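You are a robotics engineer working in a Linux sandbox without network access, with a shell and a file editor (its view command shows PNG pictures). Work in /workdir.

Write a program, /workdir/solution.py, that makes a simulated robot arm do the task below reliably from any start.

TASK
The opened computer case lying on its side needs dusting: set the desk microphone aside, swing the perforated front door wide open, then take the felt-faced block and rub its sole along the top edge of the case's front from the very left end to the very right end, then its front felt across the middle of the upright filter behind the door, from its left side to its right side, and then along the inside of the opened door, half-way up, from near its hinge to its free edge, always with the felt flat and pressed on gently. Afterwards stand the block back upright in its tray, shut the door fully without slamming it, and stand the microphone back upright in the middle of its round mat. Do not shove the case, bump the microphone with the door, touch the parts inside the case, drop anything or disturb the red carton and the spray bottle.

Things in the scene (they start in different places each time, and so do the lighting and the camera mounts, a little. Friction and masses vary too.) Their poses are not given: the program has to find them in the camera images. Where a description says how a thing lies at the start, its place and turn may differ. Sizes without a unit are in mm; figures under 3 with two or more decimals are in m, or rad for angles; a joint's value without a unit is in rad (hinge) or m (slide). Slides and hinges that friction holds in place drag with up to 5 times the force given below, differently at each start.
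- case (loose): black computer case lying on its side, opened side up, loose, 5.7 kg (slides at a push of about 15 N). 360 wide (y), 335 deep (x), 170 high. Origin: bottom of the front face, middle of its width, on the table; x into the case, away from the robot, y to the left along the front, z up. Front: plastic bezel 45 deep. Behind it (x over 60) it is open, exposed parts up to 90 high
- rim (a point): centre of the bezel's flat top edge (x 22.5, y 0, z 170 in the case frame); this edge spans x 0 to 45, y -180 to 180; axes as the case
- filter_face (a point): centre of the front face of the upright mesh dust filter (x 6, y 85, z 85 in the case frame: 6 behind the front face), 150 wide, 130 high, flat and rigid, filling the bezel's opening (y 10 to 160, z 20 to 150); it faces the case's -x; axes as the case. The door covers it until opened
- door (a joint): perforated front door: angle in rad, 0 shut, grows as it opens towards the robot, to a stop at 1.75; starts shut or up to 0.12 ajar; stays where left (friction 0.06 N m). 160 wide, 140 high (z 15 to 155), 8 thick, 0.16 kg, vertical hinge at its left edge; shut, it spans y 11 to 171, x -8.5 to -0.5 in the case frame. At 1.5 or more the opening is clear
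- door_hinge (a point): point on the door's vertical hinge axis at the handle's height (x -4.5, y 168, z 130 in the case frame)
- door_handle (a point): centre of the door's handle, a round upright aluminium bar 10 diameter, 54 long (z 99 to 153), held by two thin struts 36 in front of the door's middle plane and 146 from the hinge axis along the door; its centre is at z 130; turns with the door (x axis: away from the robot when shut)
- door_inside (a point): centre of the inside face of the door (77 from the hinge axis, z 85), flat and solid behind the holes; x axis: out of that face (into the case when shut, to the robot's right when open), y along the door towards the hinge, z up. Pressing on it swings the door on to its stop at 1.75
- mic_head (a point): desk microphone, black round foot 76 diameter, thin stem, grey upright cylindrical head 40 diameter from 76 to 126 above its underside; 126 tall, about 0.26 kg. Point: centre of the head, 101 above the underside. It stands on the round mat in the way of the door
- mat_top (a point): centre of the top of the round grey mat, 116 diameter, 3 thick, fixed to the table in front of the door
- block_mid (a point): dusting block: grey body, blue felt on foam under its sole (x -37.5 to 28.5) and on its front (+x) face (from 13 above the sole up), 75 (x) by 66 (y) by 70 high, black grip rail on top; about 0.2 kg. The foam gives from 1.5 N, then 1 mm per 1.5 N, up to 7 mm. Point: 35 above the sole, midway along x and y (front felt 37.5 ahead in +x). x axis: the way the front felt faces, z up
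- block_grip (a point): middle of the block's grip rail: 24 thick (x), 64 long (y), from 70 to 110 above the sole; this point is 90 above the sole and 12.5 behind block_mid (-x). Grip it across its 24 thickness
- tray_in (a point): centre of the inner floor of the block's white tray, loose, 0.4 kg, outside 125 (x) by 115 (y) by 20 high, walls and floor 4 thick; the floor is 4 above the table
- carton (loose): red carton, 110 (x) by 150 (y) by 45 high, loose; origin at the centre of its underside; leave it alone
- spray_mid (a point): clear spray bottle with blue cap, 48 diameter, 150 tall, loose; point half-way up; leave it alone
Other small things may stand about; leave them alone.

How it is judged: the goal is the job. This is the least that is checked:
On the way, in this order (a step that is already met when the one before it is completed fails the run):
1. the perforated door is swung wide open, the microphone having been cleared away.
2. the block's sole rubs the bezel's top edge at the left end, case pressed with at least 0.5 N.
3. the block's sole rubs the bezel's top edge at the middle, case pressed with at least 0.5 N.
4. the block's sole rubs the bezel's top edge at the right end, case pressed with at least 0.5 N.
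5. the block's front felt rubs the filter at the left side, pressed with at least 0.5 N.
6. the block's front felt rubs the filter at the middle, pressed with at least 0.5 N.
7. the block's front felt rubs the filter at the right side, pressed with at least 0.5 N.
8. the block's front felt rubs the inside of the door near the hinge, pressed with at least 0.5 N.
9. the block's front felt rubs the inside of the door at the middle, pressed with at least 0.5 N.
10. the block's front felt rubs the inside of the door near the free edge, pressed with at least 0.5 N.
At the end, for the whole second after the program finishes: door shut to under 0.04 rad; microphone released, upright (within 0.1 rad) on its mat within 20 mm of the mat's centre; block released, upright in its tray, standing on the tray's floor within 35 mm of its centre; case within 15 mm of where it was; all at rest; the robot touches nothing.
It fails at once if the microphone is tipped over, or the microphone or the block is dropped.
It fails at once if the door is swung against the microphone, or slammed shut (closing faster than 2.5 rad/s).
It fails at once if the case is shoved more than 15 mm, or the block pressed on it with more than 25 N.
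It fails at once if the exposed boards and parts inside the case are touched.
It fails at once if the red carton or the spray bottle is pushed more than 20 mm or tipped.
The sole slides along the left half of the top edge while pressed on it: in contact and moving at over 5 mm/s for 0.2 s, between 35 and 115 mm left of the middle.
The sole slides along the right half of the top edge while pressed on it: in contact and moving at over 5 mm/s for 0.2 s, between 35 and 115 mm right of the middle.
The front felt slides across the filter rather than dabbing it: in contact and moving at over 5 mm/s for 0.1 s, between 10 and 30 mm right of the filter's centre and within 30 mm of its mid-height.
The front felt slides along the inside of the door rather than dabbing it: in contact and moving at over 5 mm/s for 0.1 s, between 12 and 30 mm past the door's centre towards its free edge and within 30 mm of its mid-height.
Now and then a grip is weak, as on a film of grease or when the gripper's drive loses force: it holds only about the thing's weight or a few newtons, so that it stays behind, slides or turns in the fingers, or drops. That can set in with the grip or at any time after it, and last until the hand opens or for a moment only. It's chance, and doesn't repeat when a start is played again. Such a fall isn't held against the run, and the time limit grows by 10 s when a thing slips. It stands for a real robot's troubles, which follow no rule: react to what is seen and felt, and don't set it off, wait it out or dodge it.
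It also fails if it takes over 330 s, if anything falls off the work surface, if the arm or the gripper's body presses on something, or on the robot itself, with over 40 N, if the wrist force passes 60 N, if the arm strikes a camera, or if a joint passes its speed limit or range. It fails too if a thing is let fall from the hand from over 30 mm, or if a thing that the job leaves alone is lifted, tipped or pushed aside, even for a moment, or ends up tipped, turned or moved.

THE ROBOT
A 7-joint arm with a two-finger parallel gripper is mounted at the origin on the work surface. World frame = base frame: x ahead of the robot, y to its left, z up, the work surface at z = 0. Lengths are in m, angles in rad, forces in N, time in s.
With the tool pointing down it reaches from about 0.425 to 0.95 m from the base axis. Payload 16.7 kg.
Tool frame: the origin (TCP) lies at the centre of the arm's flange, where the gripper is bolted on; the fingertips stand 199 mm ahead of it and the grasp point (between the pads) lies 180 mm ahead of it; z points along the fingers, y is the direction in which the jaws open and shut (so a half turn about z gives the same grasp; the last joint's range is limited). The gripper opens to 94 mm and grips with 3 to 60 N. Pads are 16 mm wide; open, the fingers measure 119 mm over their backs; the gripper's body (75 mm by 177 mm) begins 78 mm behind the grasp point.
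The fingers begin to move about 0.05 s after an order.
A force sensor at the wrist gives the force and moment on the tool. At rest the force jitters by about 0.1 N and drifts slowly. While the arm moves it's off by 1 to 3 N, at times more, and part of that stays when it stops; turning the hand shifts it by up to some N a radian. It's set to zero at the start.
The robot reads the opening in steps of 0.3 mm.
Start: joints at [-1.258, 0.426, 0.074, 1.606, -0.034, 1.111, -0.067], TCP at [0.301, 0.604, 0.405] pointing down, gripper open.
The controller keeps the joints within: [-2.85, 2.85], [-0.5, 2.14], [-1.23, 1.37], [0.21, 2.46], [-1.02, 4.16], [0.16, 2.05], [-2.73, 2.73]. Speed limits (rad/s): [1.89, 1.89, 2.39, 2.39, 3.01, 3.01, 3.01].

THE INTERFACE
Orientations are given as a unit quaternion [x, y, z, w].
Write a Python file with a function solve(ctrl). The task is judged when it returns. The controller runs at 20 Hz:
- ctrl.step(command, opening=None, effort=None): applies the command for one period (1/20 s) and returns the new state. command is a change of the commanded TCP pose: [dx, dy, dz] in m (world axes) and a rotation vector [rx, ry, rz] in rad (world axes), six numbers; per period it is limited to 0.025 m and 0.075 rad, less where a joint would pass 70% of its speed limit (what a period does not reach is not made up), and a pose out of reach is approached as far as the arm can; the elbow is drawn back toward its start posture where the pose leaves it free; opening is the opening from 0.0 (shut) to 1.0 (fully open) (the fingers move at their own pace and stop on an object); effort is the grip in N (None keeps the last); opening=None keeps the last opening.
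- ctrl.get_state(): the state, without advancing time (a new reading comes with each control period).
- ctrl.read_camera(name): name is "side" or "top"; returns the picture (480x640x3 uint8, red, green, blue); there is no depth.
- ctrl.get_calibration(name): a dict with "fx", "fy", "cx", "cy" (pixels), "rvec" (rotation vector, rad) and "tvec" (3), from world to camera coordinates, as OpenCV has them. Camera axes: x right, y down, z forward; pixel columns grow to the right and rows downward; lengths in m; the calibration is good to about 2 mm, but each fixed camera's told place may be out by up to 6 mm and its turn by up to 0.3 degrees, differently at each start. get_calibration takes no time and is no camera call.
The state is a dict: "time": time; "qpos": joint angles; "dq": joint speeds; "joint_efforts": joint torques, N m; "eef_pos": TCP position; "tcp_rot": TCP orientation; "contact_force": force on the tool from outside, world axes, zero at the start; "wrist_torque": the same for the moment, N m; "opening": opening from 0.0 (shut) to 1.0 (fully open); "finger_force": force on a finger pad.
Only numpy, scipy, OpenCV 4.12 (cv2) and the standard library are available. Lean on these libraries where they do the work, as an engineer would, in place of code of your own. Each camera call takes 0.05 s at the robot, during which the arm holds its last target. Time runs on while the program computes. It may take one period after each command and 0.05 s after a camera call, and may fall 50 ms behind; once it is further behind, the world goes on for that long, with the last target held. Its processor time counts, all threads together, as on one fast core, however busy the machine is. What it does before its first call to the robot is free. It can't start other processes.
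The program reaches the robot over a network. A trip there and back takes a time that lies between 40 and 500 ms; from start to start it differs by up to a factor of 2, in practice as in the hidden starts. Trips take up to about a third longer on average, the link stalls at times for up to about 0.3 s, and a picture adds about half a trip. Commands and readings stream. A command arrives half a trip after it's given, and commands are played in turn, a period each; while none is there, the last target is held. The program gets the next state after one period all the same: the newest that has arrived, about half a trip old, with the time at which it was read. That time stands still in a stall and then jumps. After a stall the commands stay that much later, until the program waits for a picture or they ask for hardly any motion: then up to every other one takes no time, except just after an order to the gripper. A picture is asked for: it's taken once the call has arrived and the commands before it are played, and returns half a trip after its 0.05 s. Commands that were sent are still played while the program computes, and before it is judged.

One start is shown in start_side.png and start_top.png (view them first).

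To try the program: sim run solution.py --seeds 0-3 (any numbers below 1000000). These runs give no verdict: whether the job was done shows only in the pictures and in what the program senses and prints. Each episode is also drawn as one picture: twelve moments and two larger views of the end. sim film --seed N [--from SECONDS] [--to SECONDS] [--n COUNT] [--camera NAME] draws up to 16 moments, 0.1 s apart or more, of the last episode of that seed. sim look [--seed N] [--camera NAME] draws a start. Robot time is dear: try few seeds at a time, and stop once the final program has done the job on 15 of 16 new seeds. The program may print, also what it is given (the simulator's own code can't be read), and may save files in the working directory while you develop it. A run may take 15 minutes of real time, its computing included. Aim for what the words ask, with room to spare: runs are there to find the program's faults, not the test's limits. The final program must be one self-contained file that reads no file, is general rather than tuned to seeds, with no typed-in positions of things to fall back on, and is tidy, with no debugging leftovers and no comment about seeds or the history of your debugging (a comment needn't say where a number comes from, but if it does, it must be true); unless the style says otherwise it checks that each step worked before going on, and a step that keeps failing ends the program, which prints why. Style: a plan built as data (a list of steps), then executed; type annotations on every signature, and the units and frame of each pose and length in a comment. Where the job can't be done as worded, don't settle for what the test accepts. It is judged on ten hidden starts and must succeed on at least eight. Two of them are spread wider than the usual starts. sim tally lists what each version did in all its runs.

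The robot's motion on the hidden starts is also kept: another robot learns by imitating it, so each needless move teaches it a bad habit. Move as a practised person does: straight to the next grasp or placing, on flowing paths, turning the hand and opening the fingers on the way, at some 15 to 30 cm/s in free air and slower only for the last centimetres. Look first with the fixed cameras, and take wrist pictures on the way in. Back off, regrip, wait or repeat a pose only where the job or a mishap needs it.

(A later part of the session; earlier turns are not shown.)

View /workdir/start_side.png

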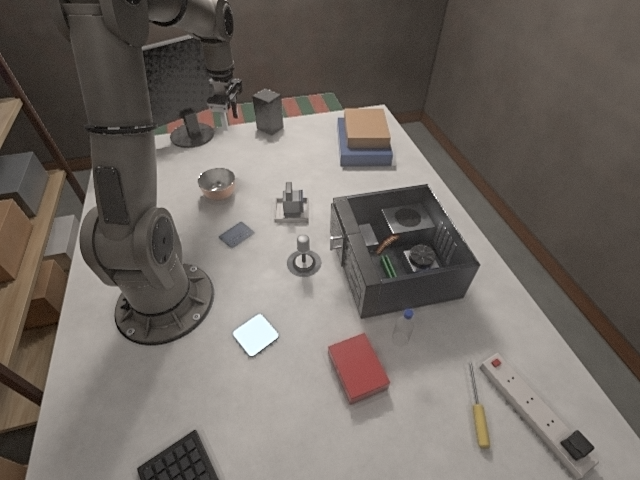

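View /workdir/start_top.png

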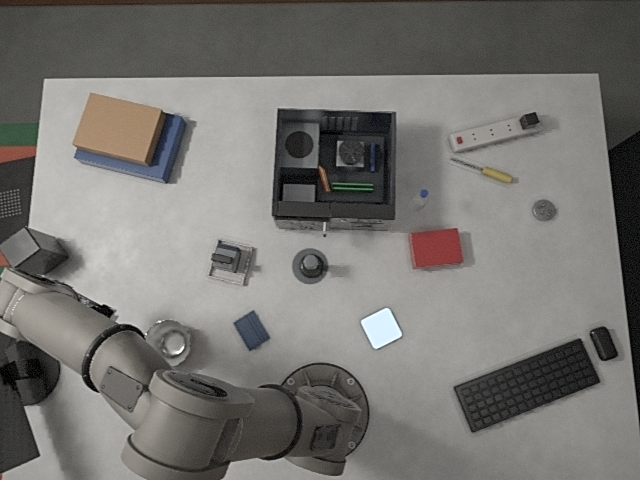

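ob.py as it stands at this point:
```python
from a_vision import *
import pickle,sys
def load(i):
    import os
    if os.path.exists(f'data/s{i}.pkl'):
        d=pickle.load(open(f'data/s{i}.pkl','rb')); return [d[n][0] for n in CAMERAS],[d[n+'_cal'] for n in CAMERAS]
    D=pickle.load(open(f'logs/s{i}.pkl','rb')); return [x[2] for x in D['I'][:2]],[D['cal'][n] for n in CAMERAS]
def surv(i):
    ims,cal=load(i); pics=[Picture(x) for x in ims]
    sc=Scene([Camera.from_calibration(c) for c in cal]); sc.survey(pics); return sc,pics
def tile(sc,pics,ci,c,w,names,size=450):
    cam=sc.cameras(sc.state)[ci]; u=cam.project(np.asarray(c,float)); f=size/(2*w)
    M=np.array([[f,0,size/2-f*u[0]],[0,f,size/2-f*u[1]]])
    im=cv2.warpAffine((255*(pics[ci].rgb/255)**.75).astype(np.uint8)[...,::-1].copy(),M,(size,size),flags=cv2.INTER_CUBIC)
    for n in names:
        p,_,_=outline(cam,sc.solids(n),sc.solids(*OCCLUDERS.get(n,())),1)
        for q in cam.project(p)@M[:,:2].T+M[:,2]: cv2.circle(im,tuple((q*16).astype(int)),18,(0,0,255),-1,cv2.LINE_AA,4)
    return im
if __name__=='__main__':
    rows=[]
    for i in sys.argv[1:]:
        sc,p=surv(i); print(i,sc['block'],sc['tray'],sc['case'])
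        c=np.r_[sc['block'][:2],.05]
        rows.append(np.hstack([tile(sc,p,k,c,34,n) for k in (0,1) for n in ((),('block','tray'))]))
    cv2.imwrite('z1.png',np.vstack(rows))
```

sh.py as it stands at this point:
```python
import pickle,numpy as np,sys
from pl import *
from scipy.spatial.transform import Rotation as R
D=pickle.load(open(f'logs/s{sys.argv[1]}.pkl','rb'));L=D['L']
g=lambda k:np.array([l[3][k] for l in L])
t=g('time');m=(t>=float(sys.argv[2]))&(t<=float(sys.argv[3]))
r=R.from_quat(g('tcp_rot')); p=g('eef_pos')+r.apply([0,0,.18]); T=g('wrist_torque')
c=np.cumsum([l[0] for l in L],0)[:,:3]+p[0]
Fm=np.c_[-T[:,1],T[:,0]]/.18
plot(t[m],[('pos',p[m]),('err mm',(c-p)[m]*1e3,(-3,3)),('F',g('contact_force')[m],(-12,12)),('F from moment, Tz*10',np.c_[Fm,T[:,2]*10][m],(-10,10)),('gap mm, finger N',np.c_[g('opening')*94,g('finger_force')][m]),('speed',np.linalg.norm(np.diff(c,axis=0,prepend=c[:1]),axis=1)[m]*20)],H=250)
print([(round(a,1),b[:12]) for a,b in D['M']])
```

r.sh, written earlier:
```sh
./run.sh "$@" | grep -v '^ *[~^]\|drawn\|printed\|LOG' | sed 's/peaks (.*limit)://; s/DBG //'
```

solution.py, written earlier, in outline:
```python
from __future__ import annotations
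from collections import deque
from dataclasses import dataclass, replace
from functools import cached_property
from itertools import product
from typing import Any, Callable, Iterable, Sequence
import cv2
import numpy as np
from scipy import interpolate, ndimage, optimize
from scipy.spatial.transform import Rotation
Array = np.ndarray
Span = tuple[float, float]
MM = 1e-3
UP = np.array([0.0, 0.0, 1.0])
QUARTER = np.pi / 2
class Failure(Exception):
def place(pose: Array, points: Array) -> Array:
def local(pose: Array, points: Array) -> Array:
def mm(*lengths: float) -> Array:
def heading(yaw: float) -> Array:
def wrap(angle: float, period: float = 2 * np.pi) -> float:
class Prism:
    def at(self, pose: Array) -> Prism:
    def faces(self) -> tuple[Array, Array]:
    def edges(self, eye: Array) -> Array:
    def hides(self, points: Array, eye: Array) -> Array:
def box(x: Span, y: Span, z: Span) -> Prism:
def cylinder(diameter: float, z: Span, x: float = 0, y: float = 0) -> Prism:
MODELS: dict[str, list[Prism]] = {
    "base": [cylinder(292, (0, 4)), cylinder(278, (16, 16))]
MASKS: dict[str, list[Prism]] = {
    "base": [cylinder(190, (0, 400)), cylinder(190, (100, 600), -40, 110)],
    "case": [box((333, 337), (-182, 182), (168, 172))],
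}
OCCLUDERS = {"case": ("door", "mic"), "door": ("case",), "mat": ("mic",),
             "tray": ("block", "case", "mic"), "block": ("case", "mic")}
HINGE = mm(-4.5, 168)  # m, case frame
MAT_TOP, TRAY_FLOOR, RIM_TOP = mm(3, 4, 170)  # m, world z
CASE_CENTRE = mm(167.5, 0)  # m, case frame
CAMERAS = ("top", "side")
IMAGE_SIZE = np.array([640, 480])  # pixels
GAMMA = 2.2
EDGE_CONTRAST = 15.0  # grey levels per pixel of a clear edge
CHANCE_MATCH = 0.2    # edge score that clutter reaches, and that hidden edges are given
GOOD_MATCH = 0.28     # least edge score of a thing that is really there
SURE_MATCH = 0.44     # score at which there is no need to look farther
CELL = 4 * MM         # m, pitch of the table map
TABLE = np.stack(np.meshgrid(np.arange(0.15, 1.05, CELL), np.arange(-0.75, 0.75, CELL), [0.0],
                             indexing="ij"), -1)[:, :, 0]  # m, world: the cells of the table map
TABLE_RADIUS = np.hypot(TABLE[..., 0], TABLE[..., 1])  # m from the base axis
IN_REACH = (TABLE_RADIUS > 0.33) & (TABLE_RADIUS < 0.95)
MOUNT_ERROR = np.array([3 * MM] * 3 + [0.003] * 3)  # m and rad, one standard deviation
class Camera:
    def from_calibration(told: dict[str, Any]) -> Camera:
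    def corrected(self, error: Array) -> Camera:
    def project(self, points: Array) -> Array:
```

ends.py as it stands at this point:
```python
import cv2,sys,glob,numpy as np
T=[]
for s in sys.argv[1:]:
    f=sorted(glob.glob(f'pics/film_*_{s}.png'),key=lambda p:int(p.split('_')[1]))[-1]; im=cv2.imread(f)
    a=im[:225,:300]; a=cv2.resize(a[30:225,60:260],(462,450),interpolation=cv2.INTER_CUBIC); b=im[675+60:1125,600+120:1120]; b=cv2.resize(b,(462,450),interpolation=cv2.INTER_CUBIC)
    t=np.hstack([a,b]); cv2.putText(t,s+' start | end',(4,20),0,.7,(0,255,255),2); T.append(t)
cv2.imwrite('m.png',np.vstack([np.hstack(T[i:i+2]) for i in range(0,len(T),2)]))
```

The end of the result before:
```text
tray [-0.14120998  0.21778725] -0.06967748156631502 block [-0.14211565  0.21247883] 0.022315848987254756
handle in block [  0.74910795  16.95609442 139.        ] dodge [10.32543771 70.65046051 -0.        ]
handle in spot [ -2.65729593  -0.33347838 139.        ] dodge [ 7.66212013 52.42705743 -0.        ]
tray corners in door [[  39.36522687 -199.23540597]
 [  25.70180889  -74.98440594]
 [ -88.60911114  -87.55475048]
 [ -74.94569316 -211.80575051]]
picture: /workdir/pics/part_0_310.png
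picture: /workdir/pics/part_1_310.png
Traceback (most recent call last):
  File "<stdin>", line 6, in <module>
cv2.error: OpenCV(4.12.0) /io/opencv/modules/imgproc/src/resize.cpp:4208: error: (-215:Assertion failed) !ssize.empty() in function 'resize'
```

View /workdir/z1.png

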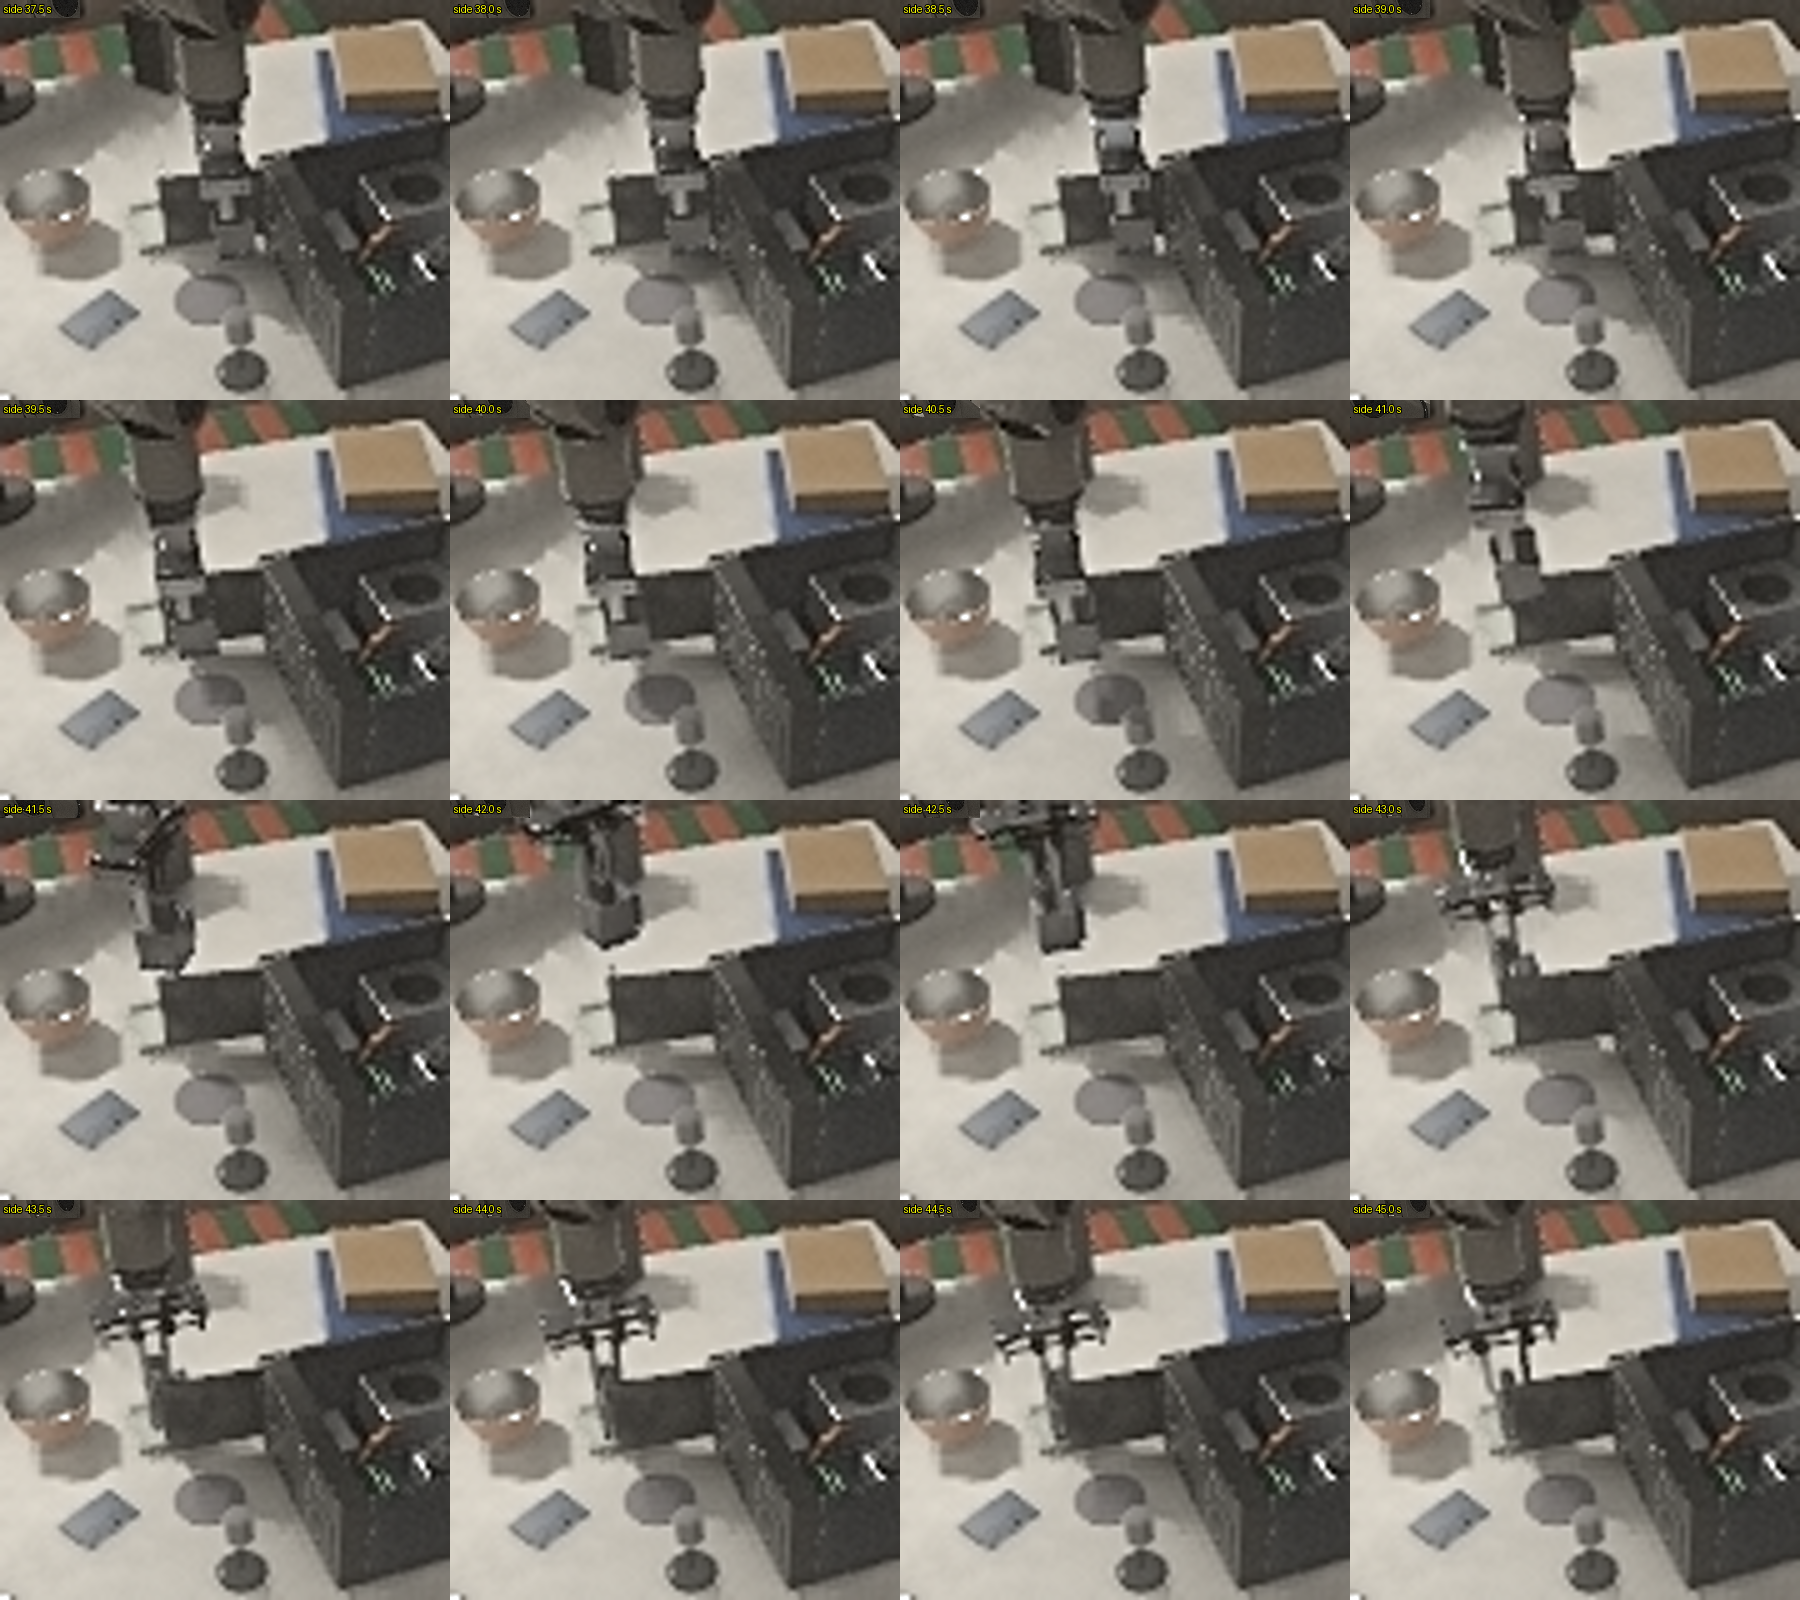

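```bash
cd /workdir && rm -f pics/part_*; sim film --seed 310 --from 12.5 --to 20 --n 4 --camera side; sim film --seed 310 --from 17.2 --to 18.4 --n 4 --camera top; sim film --seed 310 --from 26 --to 29 --n 4 --camera side; python3 - <<'E'
import cv2,glob,os,numpy as np
R=[]
for f,(x,y) in zip(sorted(glob.glob('pics/part_*'),key=os.path.getmtime),((195,130),(150,195),(260,110))):
    im=cv2.imread(f); print(im.shape); T=[]; h,w=im.shape[0]//2,im.shape[1]//2
    for k in range(4):
        t=im[k//2*h:k//2*h+h,k%2*w:k%2*w+w]; c=cv2.resize(t[y:y+150,x:x+112],None,fx=4,fy=4,interpolation=cv2.INTER_CUBIC); c[:18,:80]=t[:18,:80]; T.append(c)
    R.append(np.hstack(T))
cv2.imwrite('z2.png',np.vstack(R))
E
```

View /workdir/z2.png

```text
picture: /workdir/pics/part_0_310.png
picture: /workdir/pics/part_1_310.png
picture: /workdir/pics/part_2_310.png
(450, 1200, 3)
(450, 1200, 3)
(450, 1200, 3)
```

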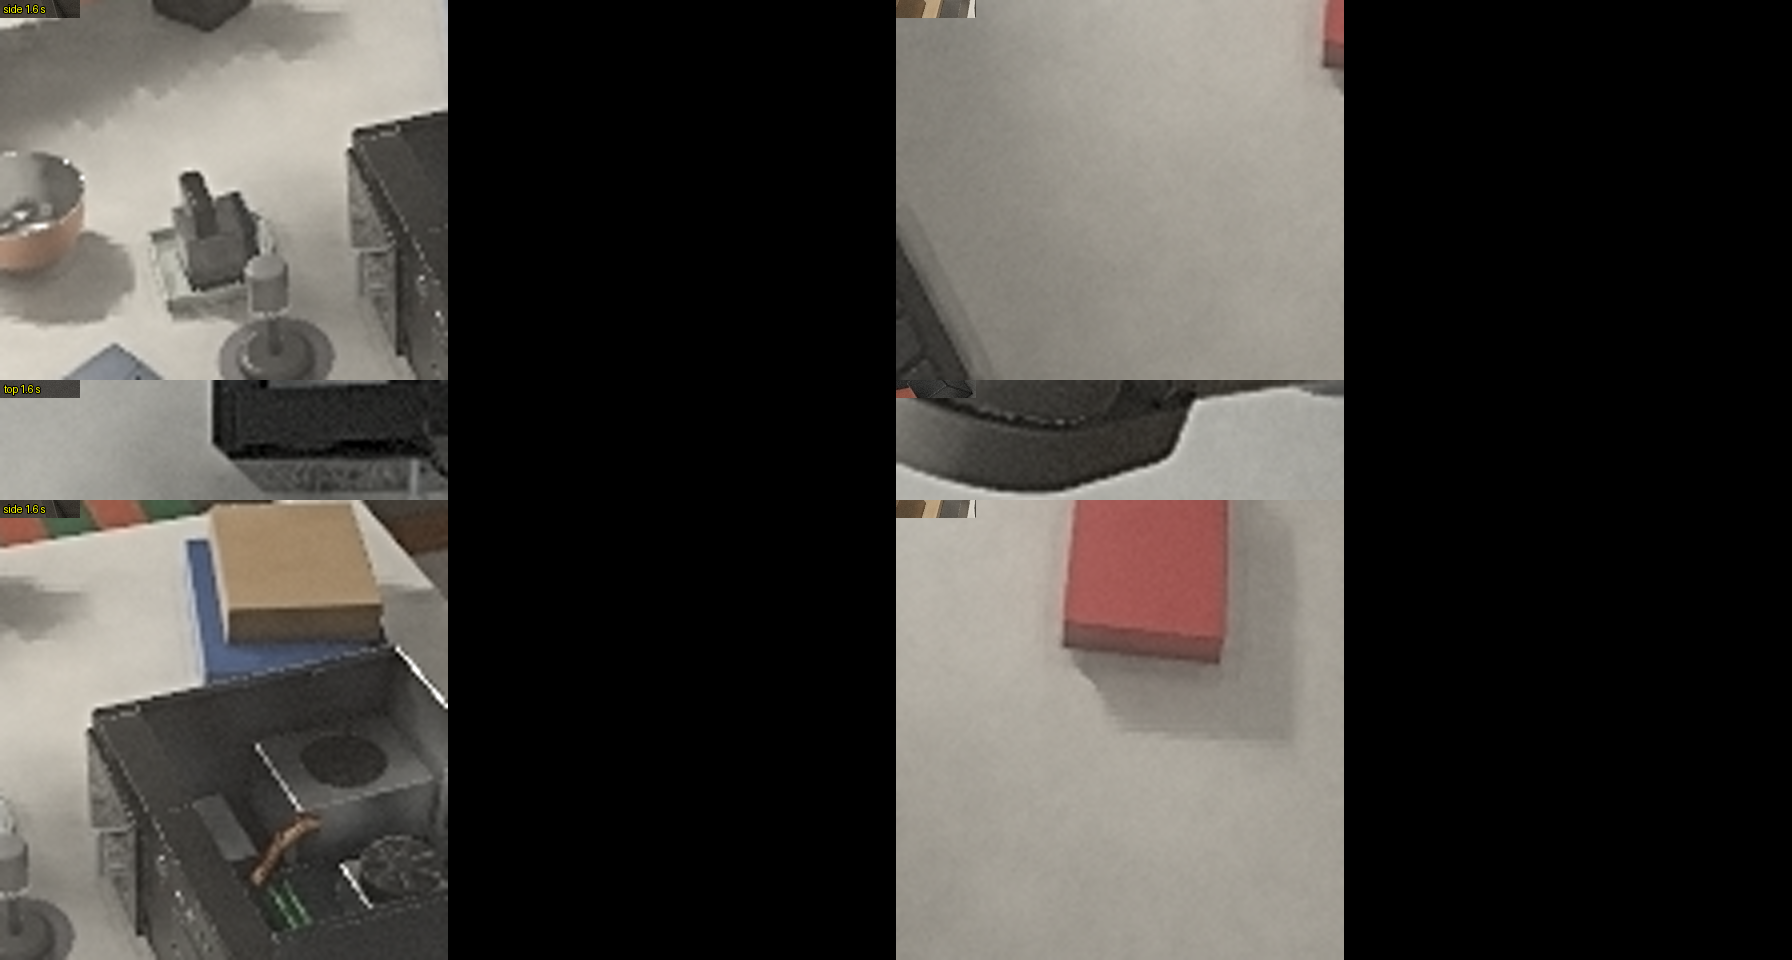

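```bash
cd /workdir && bash r.sh 310 a_vision.py b_motion.py ver.py 2>&1 | cut -c1-200; python3 - <<'E'
from ob import *
import solution as S
s=310;D=pickle.load(open(f'logs/s{s}.pkl','rb')); sc,p0=surv(s); b0,t0=sc['block'],sc['tray']
sc.door_angle=1.75; sc['mic']=np.r_[find_parking(sc,sc.views(p0)[0]),0]
k=[i for i,x in enumerate(D['I']) if x[1]=='top'][1]
p=[Picture(i[2]) for i in D['I'][k:k+2]]
sc['block'],f=find_fallen_block(sc,sc.views(p),b0); print(s,(sc['block']-b0).round(3),(sc['tray']-t0).round(3))
c=np.r_[sc['block'][:2],.05]
cv2.imwrite('z1.png',np.hstack([tile(sc,p,k,c,40,n) for k in (0,1) for n in ((),('block','tray'))]))
j=S.Job.__new__(S.Job); j.scene=sc; H=place(sc['door'],S.HANDLE)
print('handle in block',local(sc['block'],H)*1e3,'dodge',j.dodge(sc['block'])*1e3)
d=j.dodge(sc['tray'])[:2]; spot=sc['tray']+np.r_[d/max(1,np.linalg.norm(d)/.012),0]
print('handle in spot',local(spot,H)*1e3,'dodge',j.dodge(spot)*1e3)
print('tray corners in door',local(sc['door'],sc.solids('tray')[0].corners)*1e3)
E
python3 sh.py 310 10 52
```

View /workdir/z1.png

View /workdir/p.png

```text
seed 310: ran (63.87 s, 3.52 s of it while the program computed)
   {'wrist_N': 21.74, 'joint_speed': 0.47}
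    8.2 mic slide 0.1
    14.2 hinge [-1.3 -0.5]
    15.3 stop drag 2.3 contact 0.2
    19.3 fallen 0.5 [(0.54, [0.397, 0.409, 0.057, 0.004]), (0.48, [0.397, 0.406, -0.073, 0.004]), (0.24, [0.346, 0.398, -0.323, 0.004]), (0.0, [0.0, 0.0, 0.0, 0.0])]
    19.5 look door 1.75 [0.396 0.408 0.057] 0.0
    29.2 rub rail 12.0 97.5 depth 6.4 -> 5.5 (max 6.6) force 3.1..5.7 drag 1.8 max 2.5
    34.2 rub rail 12.0 97.5 depth 1.9 -> 1.5 (max 2.0) force 3.2..4.0 drag 0.9 max 1.0
    38.5 rub rail 12.0 97.5 depth 2.2 -> 1.9 (max 2.2) force 2.8..3.6 drag 0.7 max 0.7
    45.5 shut the door: the fingers closed to 0 mm, not 10 mm
    47.2 look door 1.69
    51.2 hinge [-0.4 -0.4]
    51.3 stop drag 0.7 contact -4.1
    56.7 mic slide 0.2
    58.2 mic seen [-1.  0.]
    58.2 Done.
    62.5 END case shift [ 3.1 -0.5 -2.1] door -0.002 mic [-0.3  0.3] block [  1.2 -13.3]
1 run
DBG fallen 0.5 [(0.54, [0.397, 0.409, 0.056, 0.004]), (0.48, [0.397, 0.406, -0.074, 0.004]), (0.24, [0.346, 0.399, -0.384, 0.004]), (0.2, [0.373, 0.388, 0.186, 0.004])]
310 [ 0.004  0.051 -0.03 ] [0.003 0.019 0.045]
handle in block [ -5.10462066 -33.90571301 139.        ] dodge [ 2.80238281 19.17493877 -0.        ]
handle in spot [ -5.84817454 -19.18454667 139.        ] dodge [ 4.9490894  33.86349855 -0.        ]
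tray corners in door [[  22.57830124 -196.07958812]
 [   3.339307    -72.56901731]
 [-110.29041814  -90.268892  ]
 [ -91.05142391 -213.77946281]]
[(8.2, 'DBG mic slid'), (14.2, 'DBG hinge [-'), (15.3, 'DBG stop dra'), (19.3, 'DBG fallen 0'), (19.5, 'DBG look doo'), (29.2, 'DBG rub rail'), (34.2, 'DBG rub rail'), (38.5, 'DBG rub rail'), (45.5, 'shut the doo'), (47.2, 'DBG look doo'), (51.2, 'DBG hinge [-'), (51.3, 'DBG stop dra'), (56.7, 'DBG mic slid'), (58.2, 'DBG mic seen'), (58.2, 'Done.'), (62.5, 'END case shi')]
```

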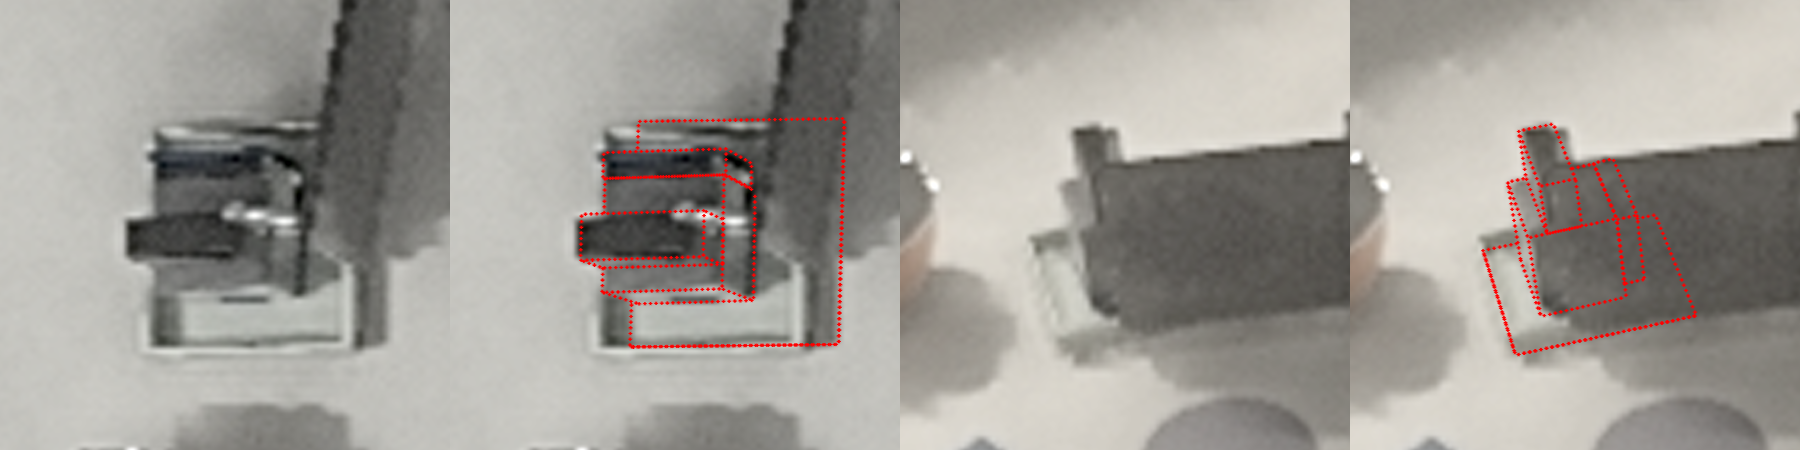

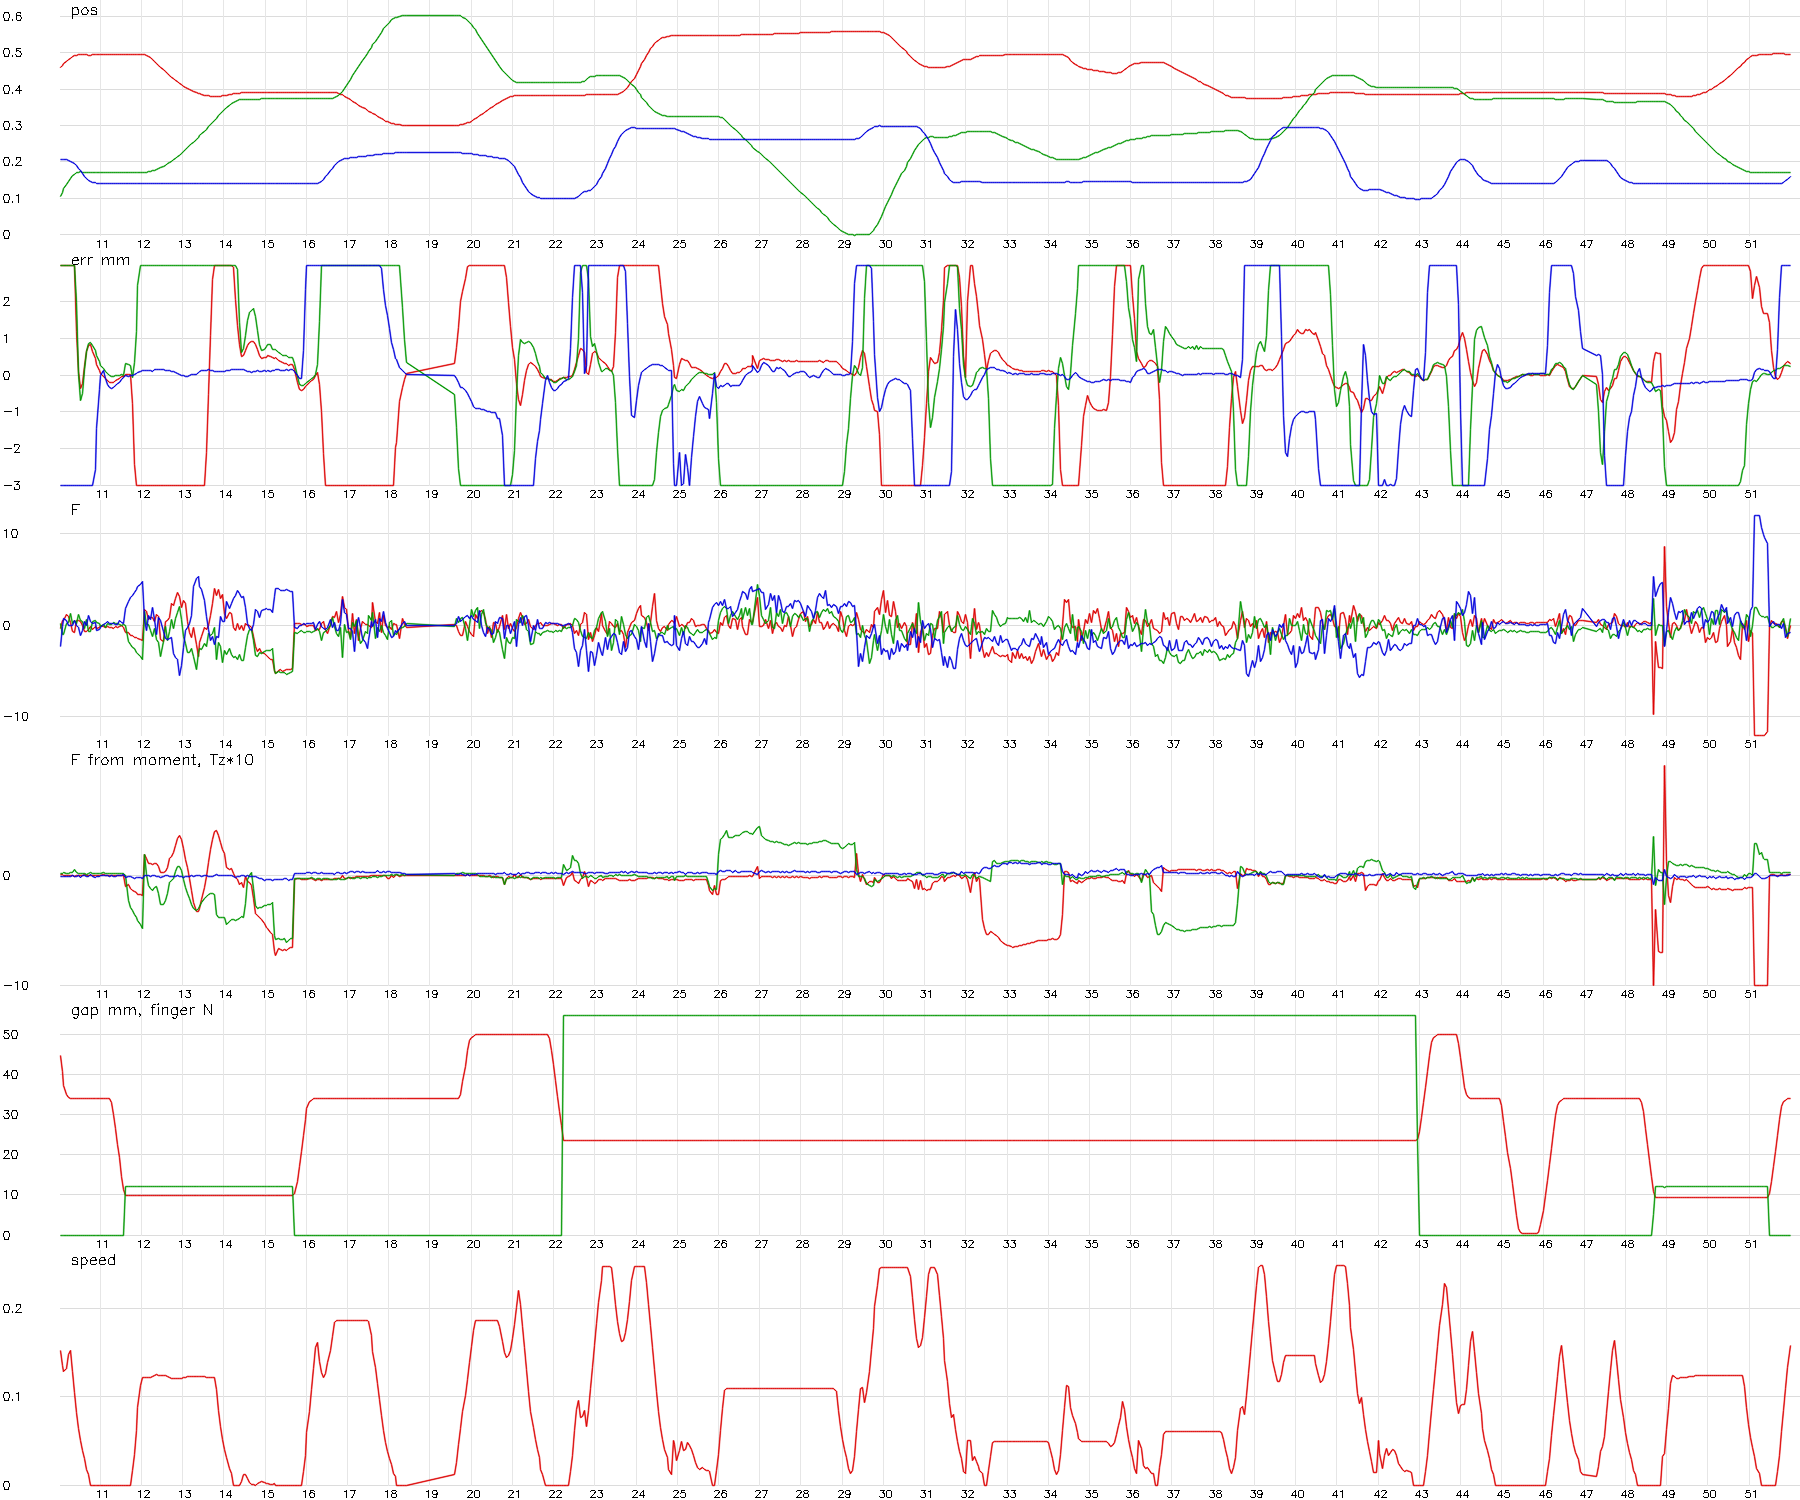

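```bash
cd /workdir && md5sum solution.py; sim run solution.py --seeds 312-315 | sed 's/peaks (.*limit)://' | grep -v 'drawn\|printed'; ls pics/film_*_310.png; mkdir -p pics/old; for f in $(ls pics/film_*_310.png | grep -v film_103_); do mv $f pics/old/; done; python3 ends.py 308 309 310 311 312 313 314 315; sim tally | tail -6
```

View /workdir/m.png

```text
cb4fe38fcc0b288db415291bdc9acf7a  solution.py
seed 312: ran (65.93 s, 1.08 s of it while the program computed)
   {'wrist_N': 12.97, 'joint_speed': 0.41}
    Done.
seed 313: ran (53.07 s, 0.93 s of it while the program computed)
   {'wrist_N': 16.71, 'joint_speed': 0.48}
    Done.
seed 314: ran (59.81 s, 0.86 s of it while the program computed)
   {'wrist_N': 13.83, 'joint_speed': 0.41}
    dust the top edge: the grip on the block has gone weak
    Done.
seed 315: ran (51.38 s, 1.26 s of it while the program computed)
   {'wrist_N': 22.09, 'joint_speed': 0.44}
    Done.
4 run
pics/film_103_310.png
pics/film_105_310.png
version 12, dev.py: 8 runs, on seeds 14-19,100,103; peak wrist force 26 N, highest fall 3 mm, largest shift of a thing to be left alone 0 mm
version 13, solution.py: 4 runs, on seeds 100-103; peak wrist force 23 N, highest fall 0 mm, largest shift of a thing to be left alone 0 mm
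version 14, dev.py: 4 runs, on seeds 103,1032,1114,1126; peak wrist force 15 N, highest fall 2 mm, largest shift of a thing to be left alone 0 mm
version 15, solution.py: 16 runs, on seeds 200-215; peak wrist force 16 N, highest fall 2 mm, largest shift of a thing to be left alone 0 mm
version 16, solution.py as it stands: 16 runs, on seeds 300-315; peak wrist force 22 N, highest fall 0 mm, largest shift of a thing to be left alone 3 mm
version 17, dev.py: 1 runs, on seeds 310; peak wrist force 22 N, highest fall 0 mm, largest shift of a thing to be left alone 3 mm
```

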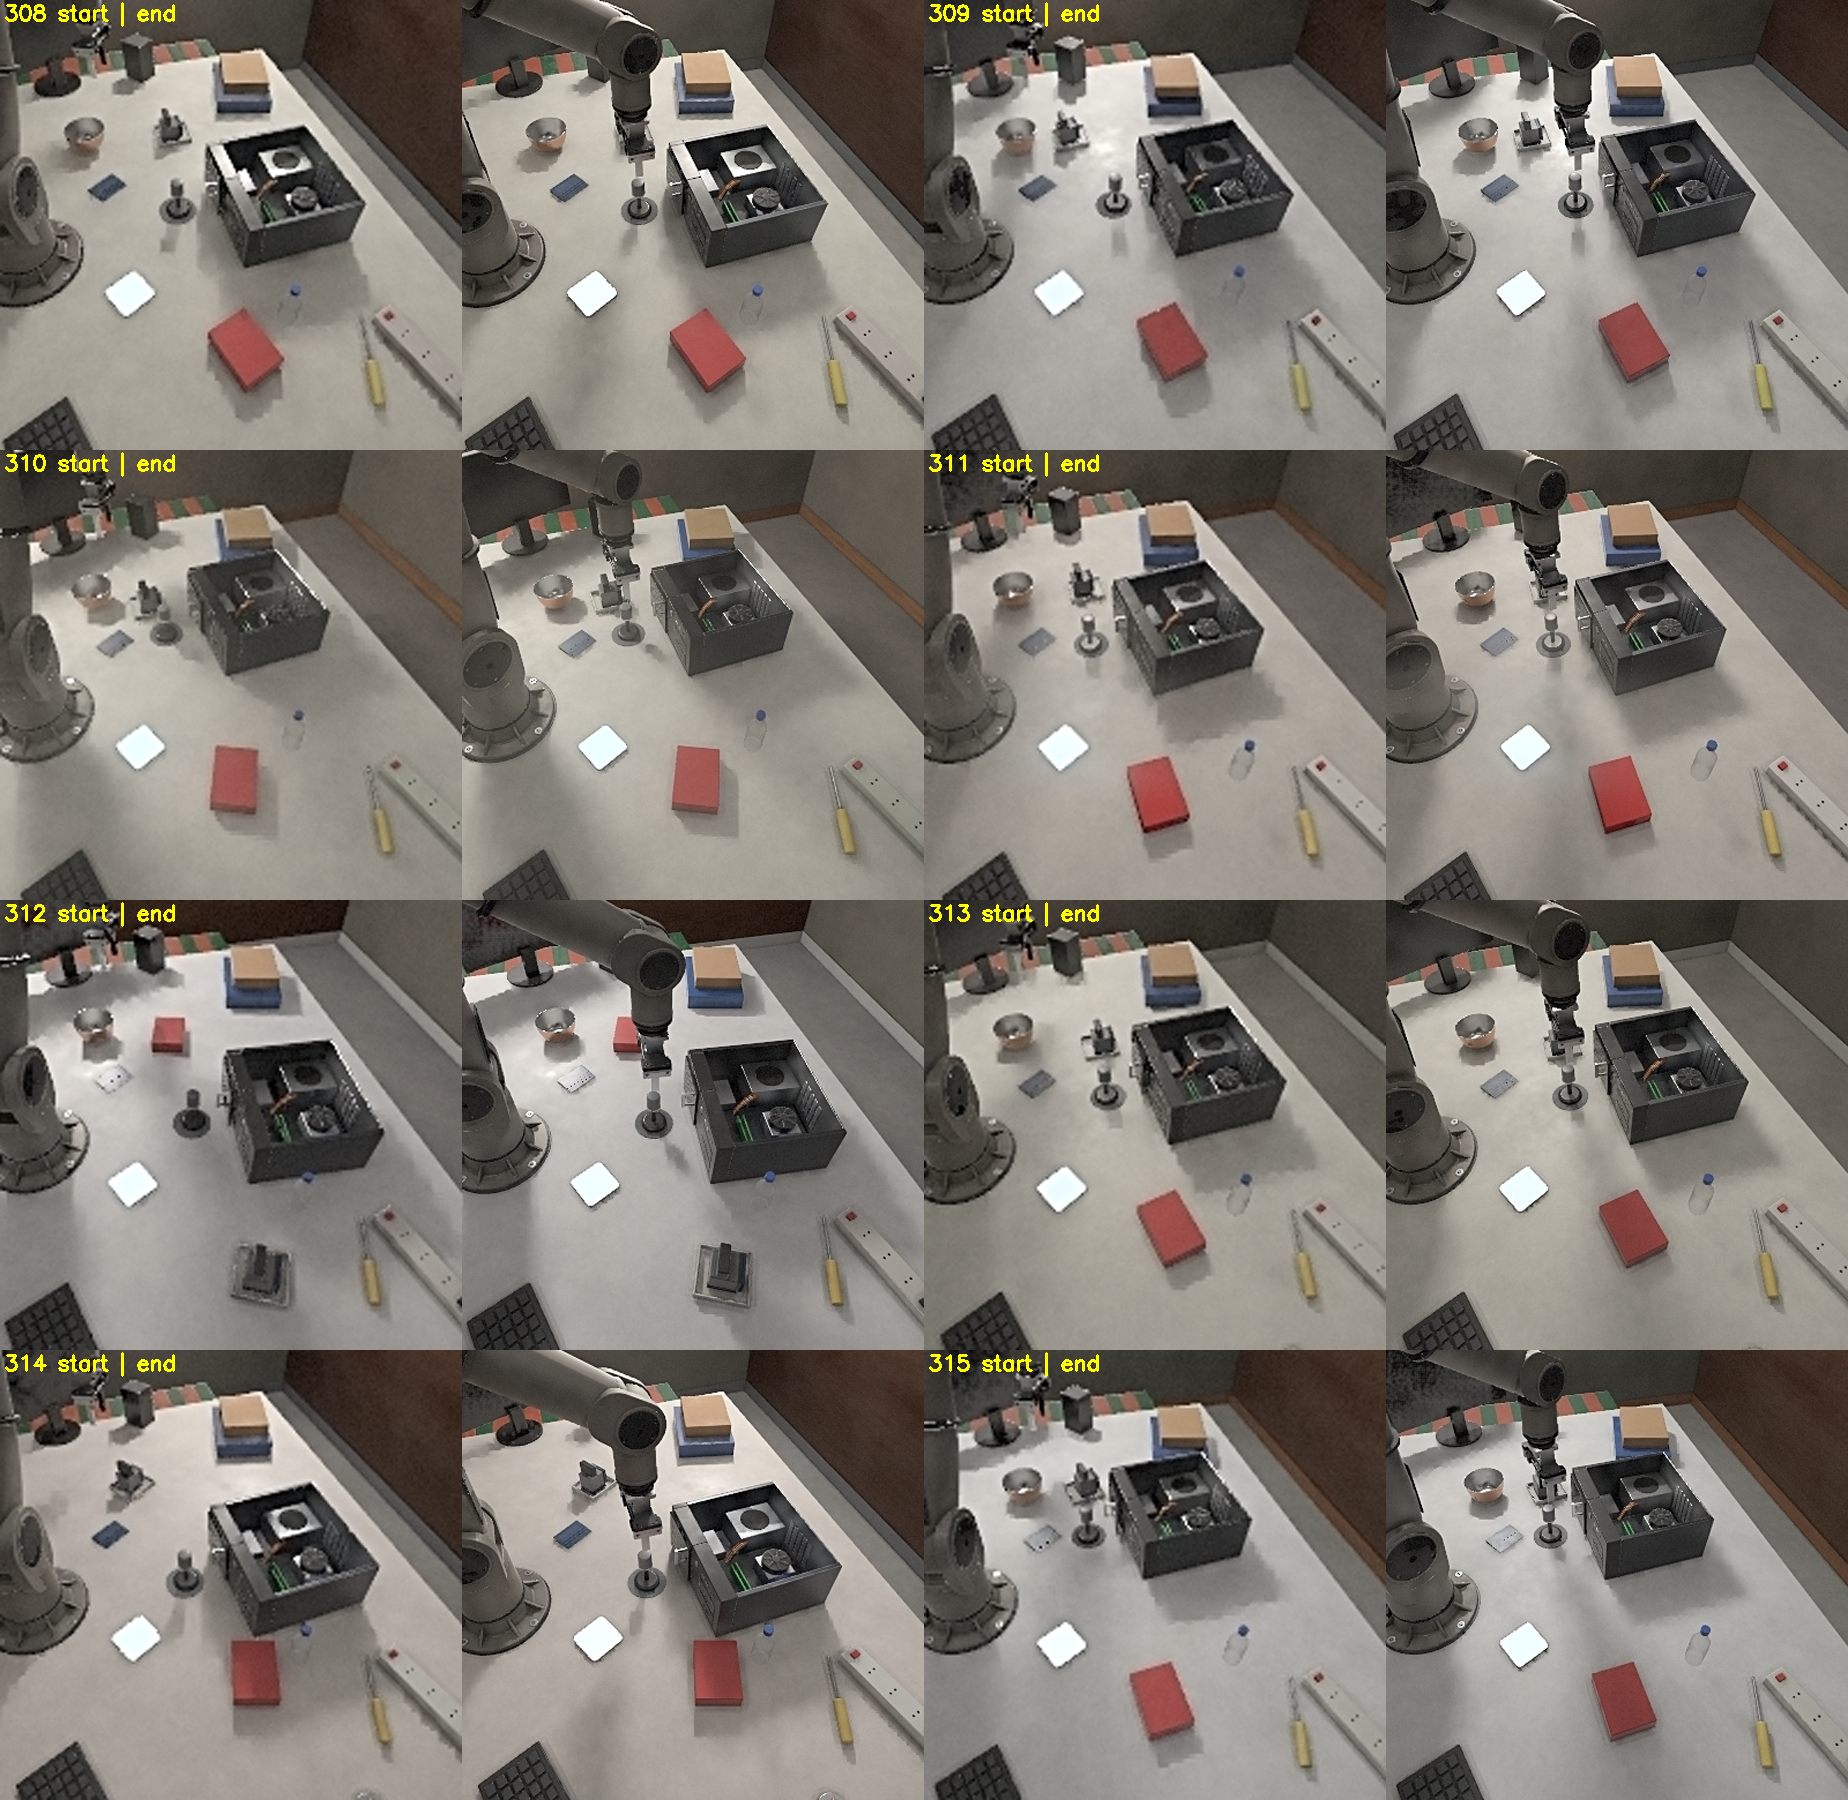

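```bash
cd /workdir && python3 - <<'E'
import cv2,glob,numpy as np
T=[]
for s in (306,307,308,310,311,313,315,303):
    im=cv2.imread(sorted(glob.glob(f'pics/film_*_{s}.png'))[-1]); t=cv2.resize(im[675+140:675+310,110:280],(450,450),interpolation=cv2.INTER_CUBIC); cv2.putText(t,str(s),(4,20),0,.7,(0,0,255),2); T.append(t)
cv2.imwrite('m.png',np.vstack([np.hstack(T[:4]),np.hstack(T[4:])]))
E
grep -n -i 'DBG\|seed\|debug\|open(' solution.py; md5sum solution.py
```

View /workdir/m.png

```text
cb4fe38fcc0b288db415291bdc9acf7a  solution.py
```

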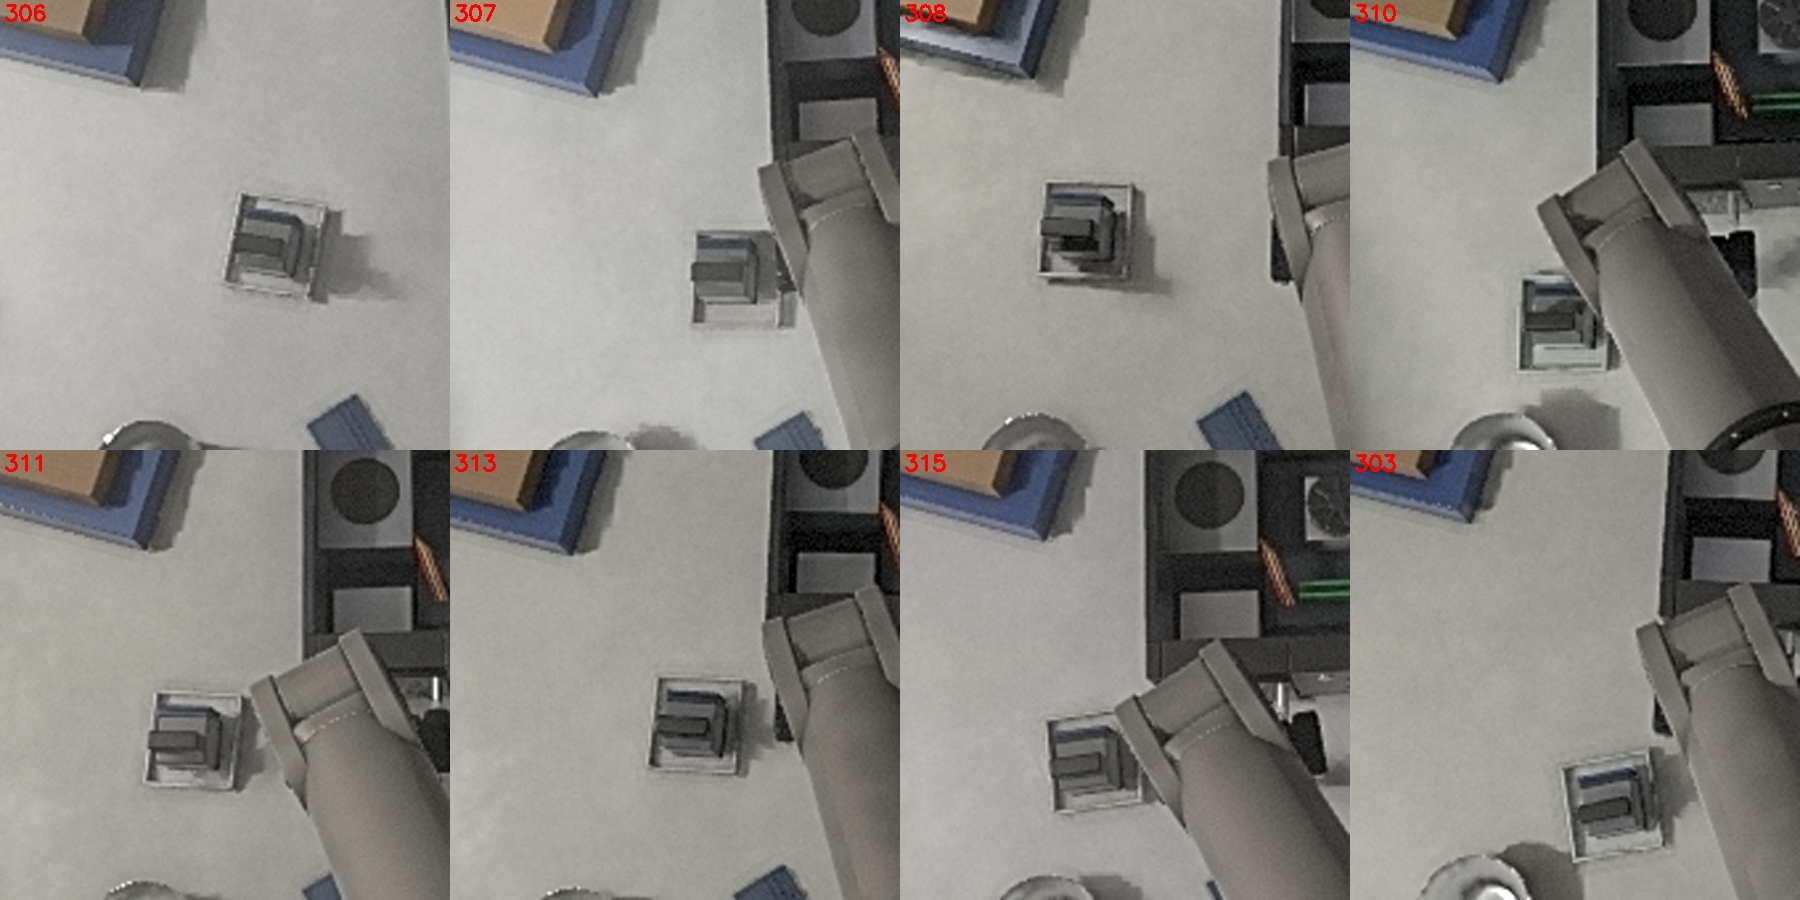

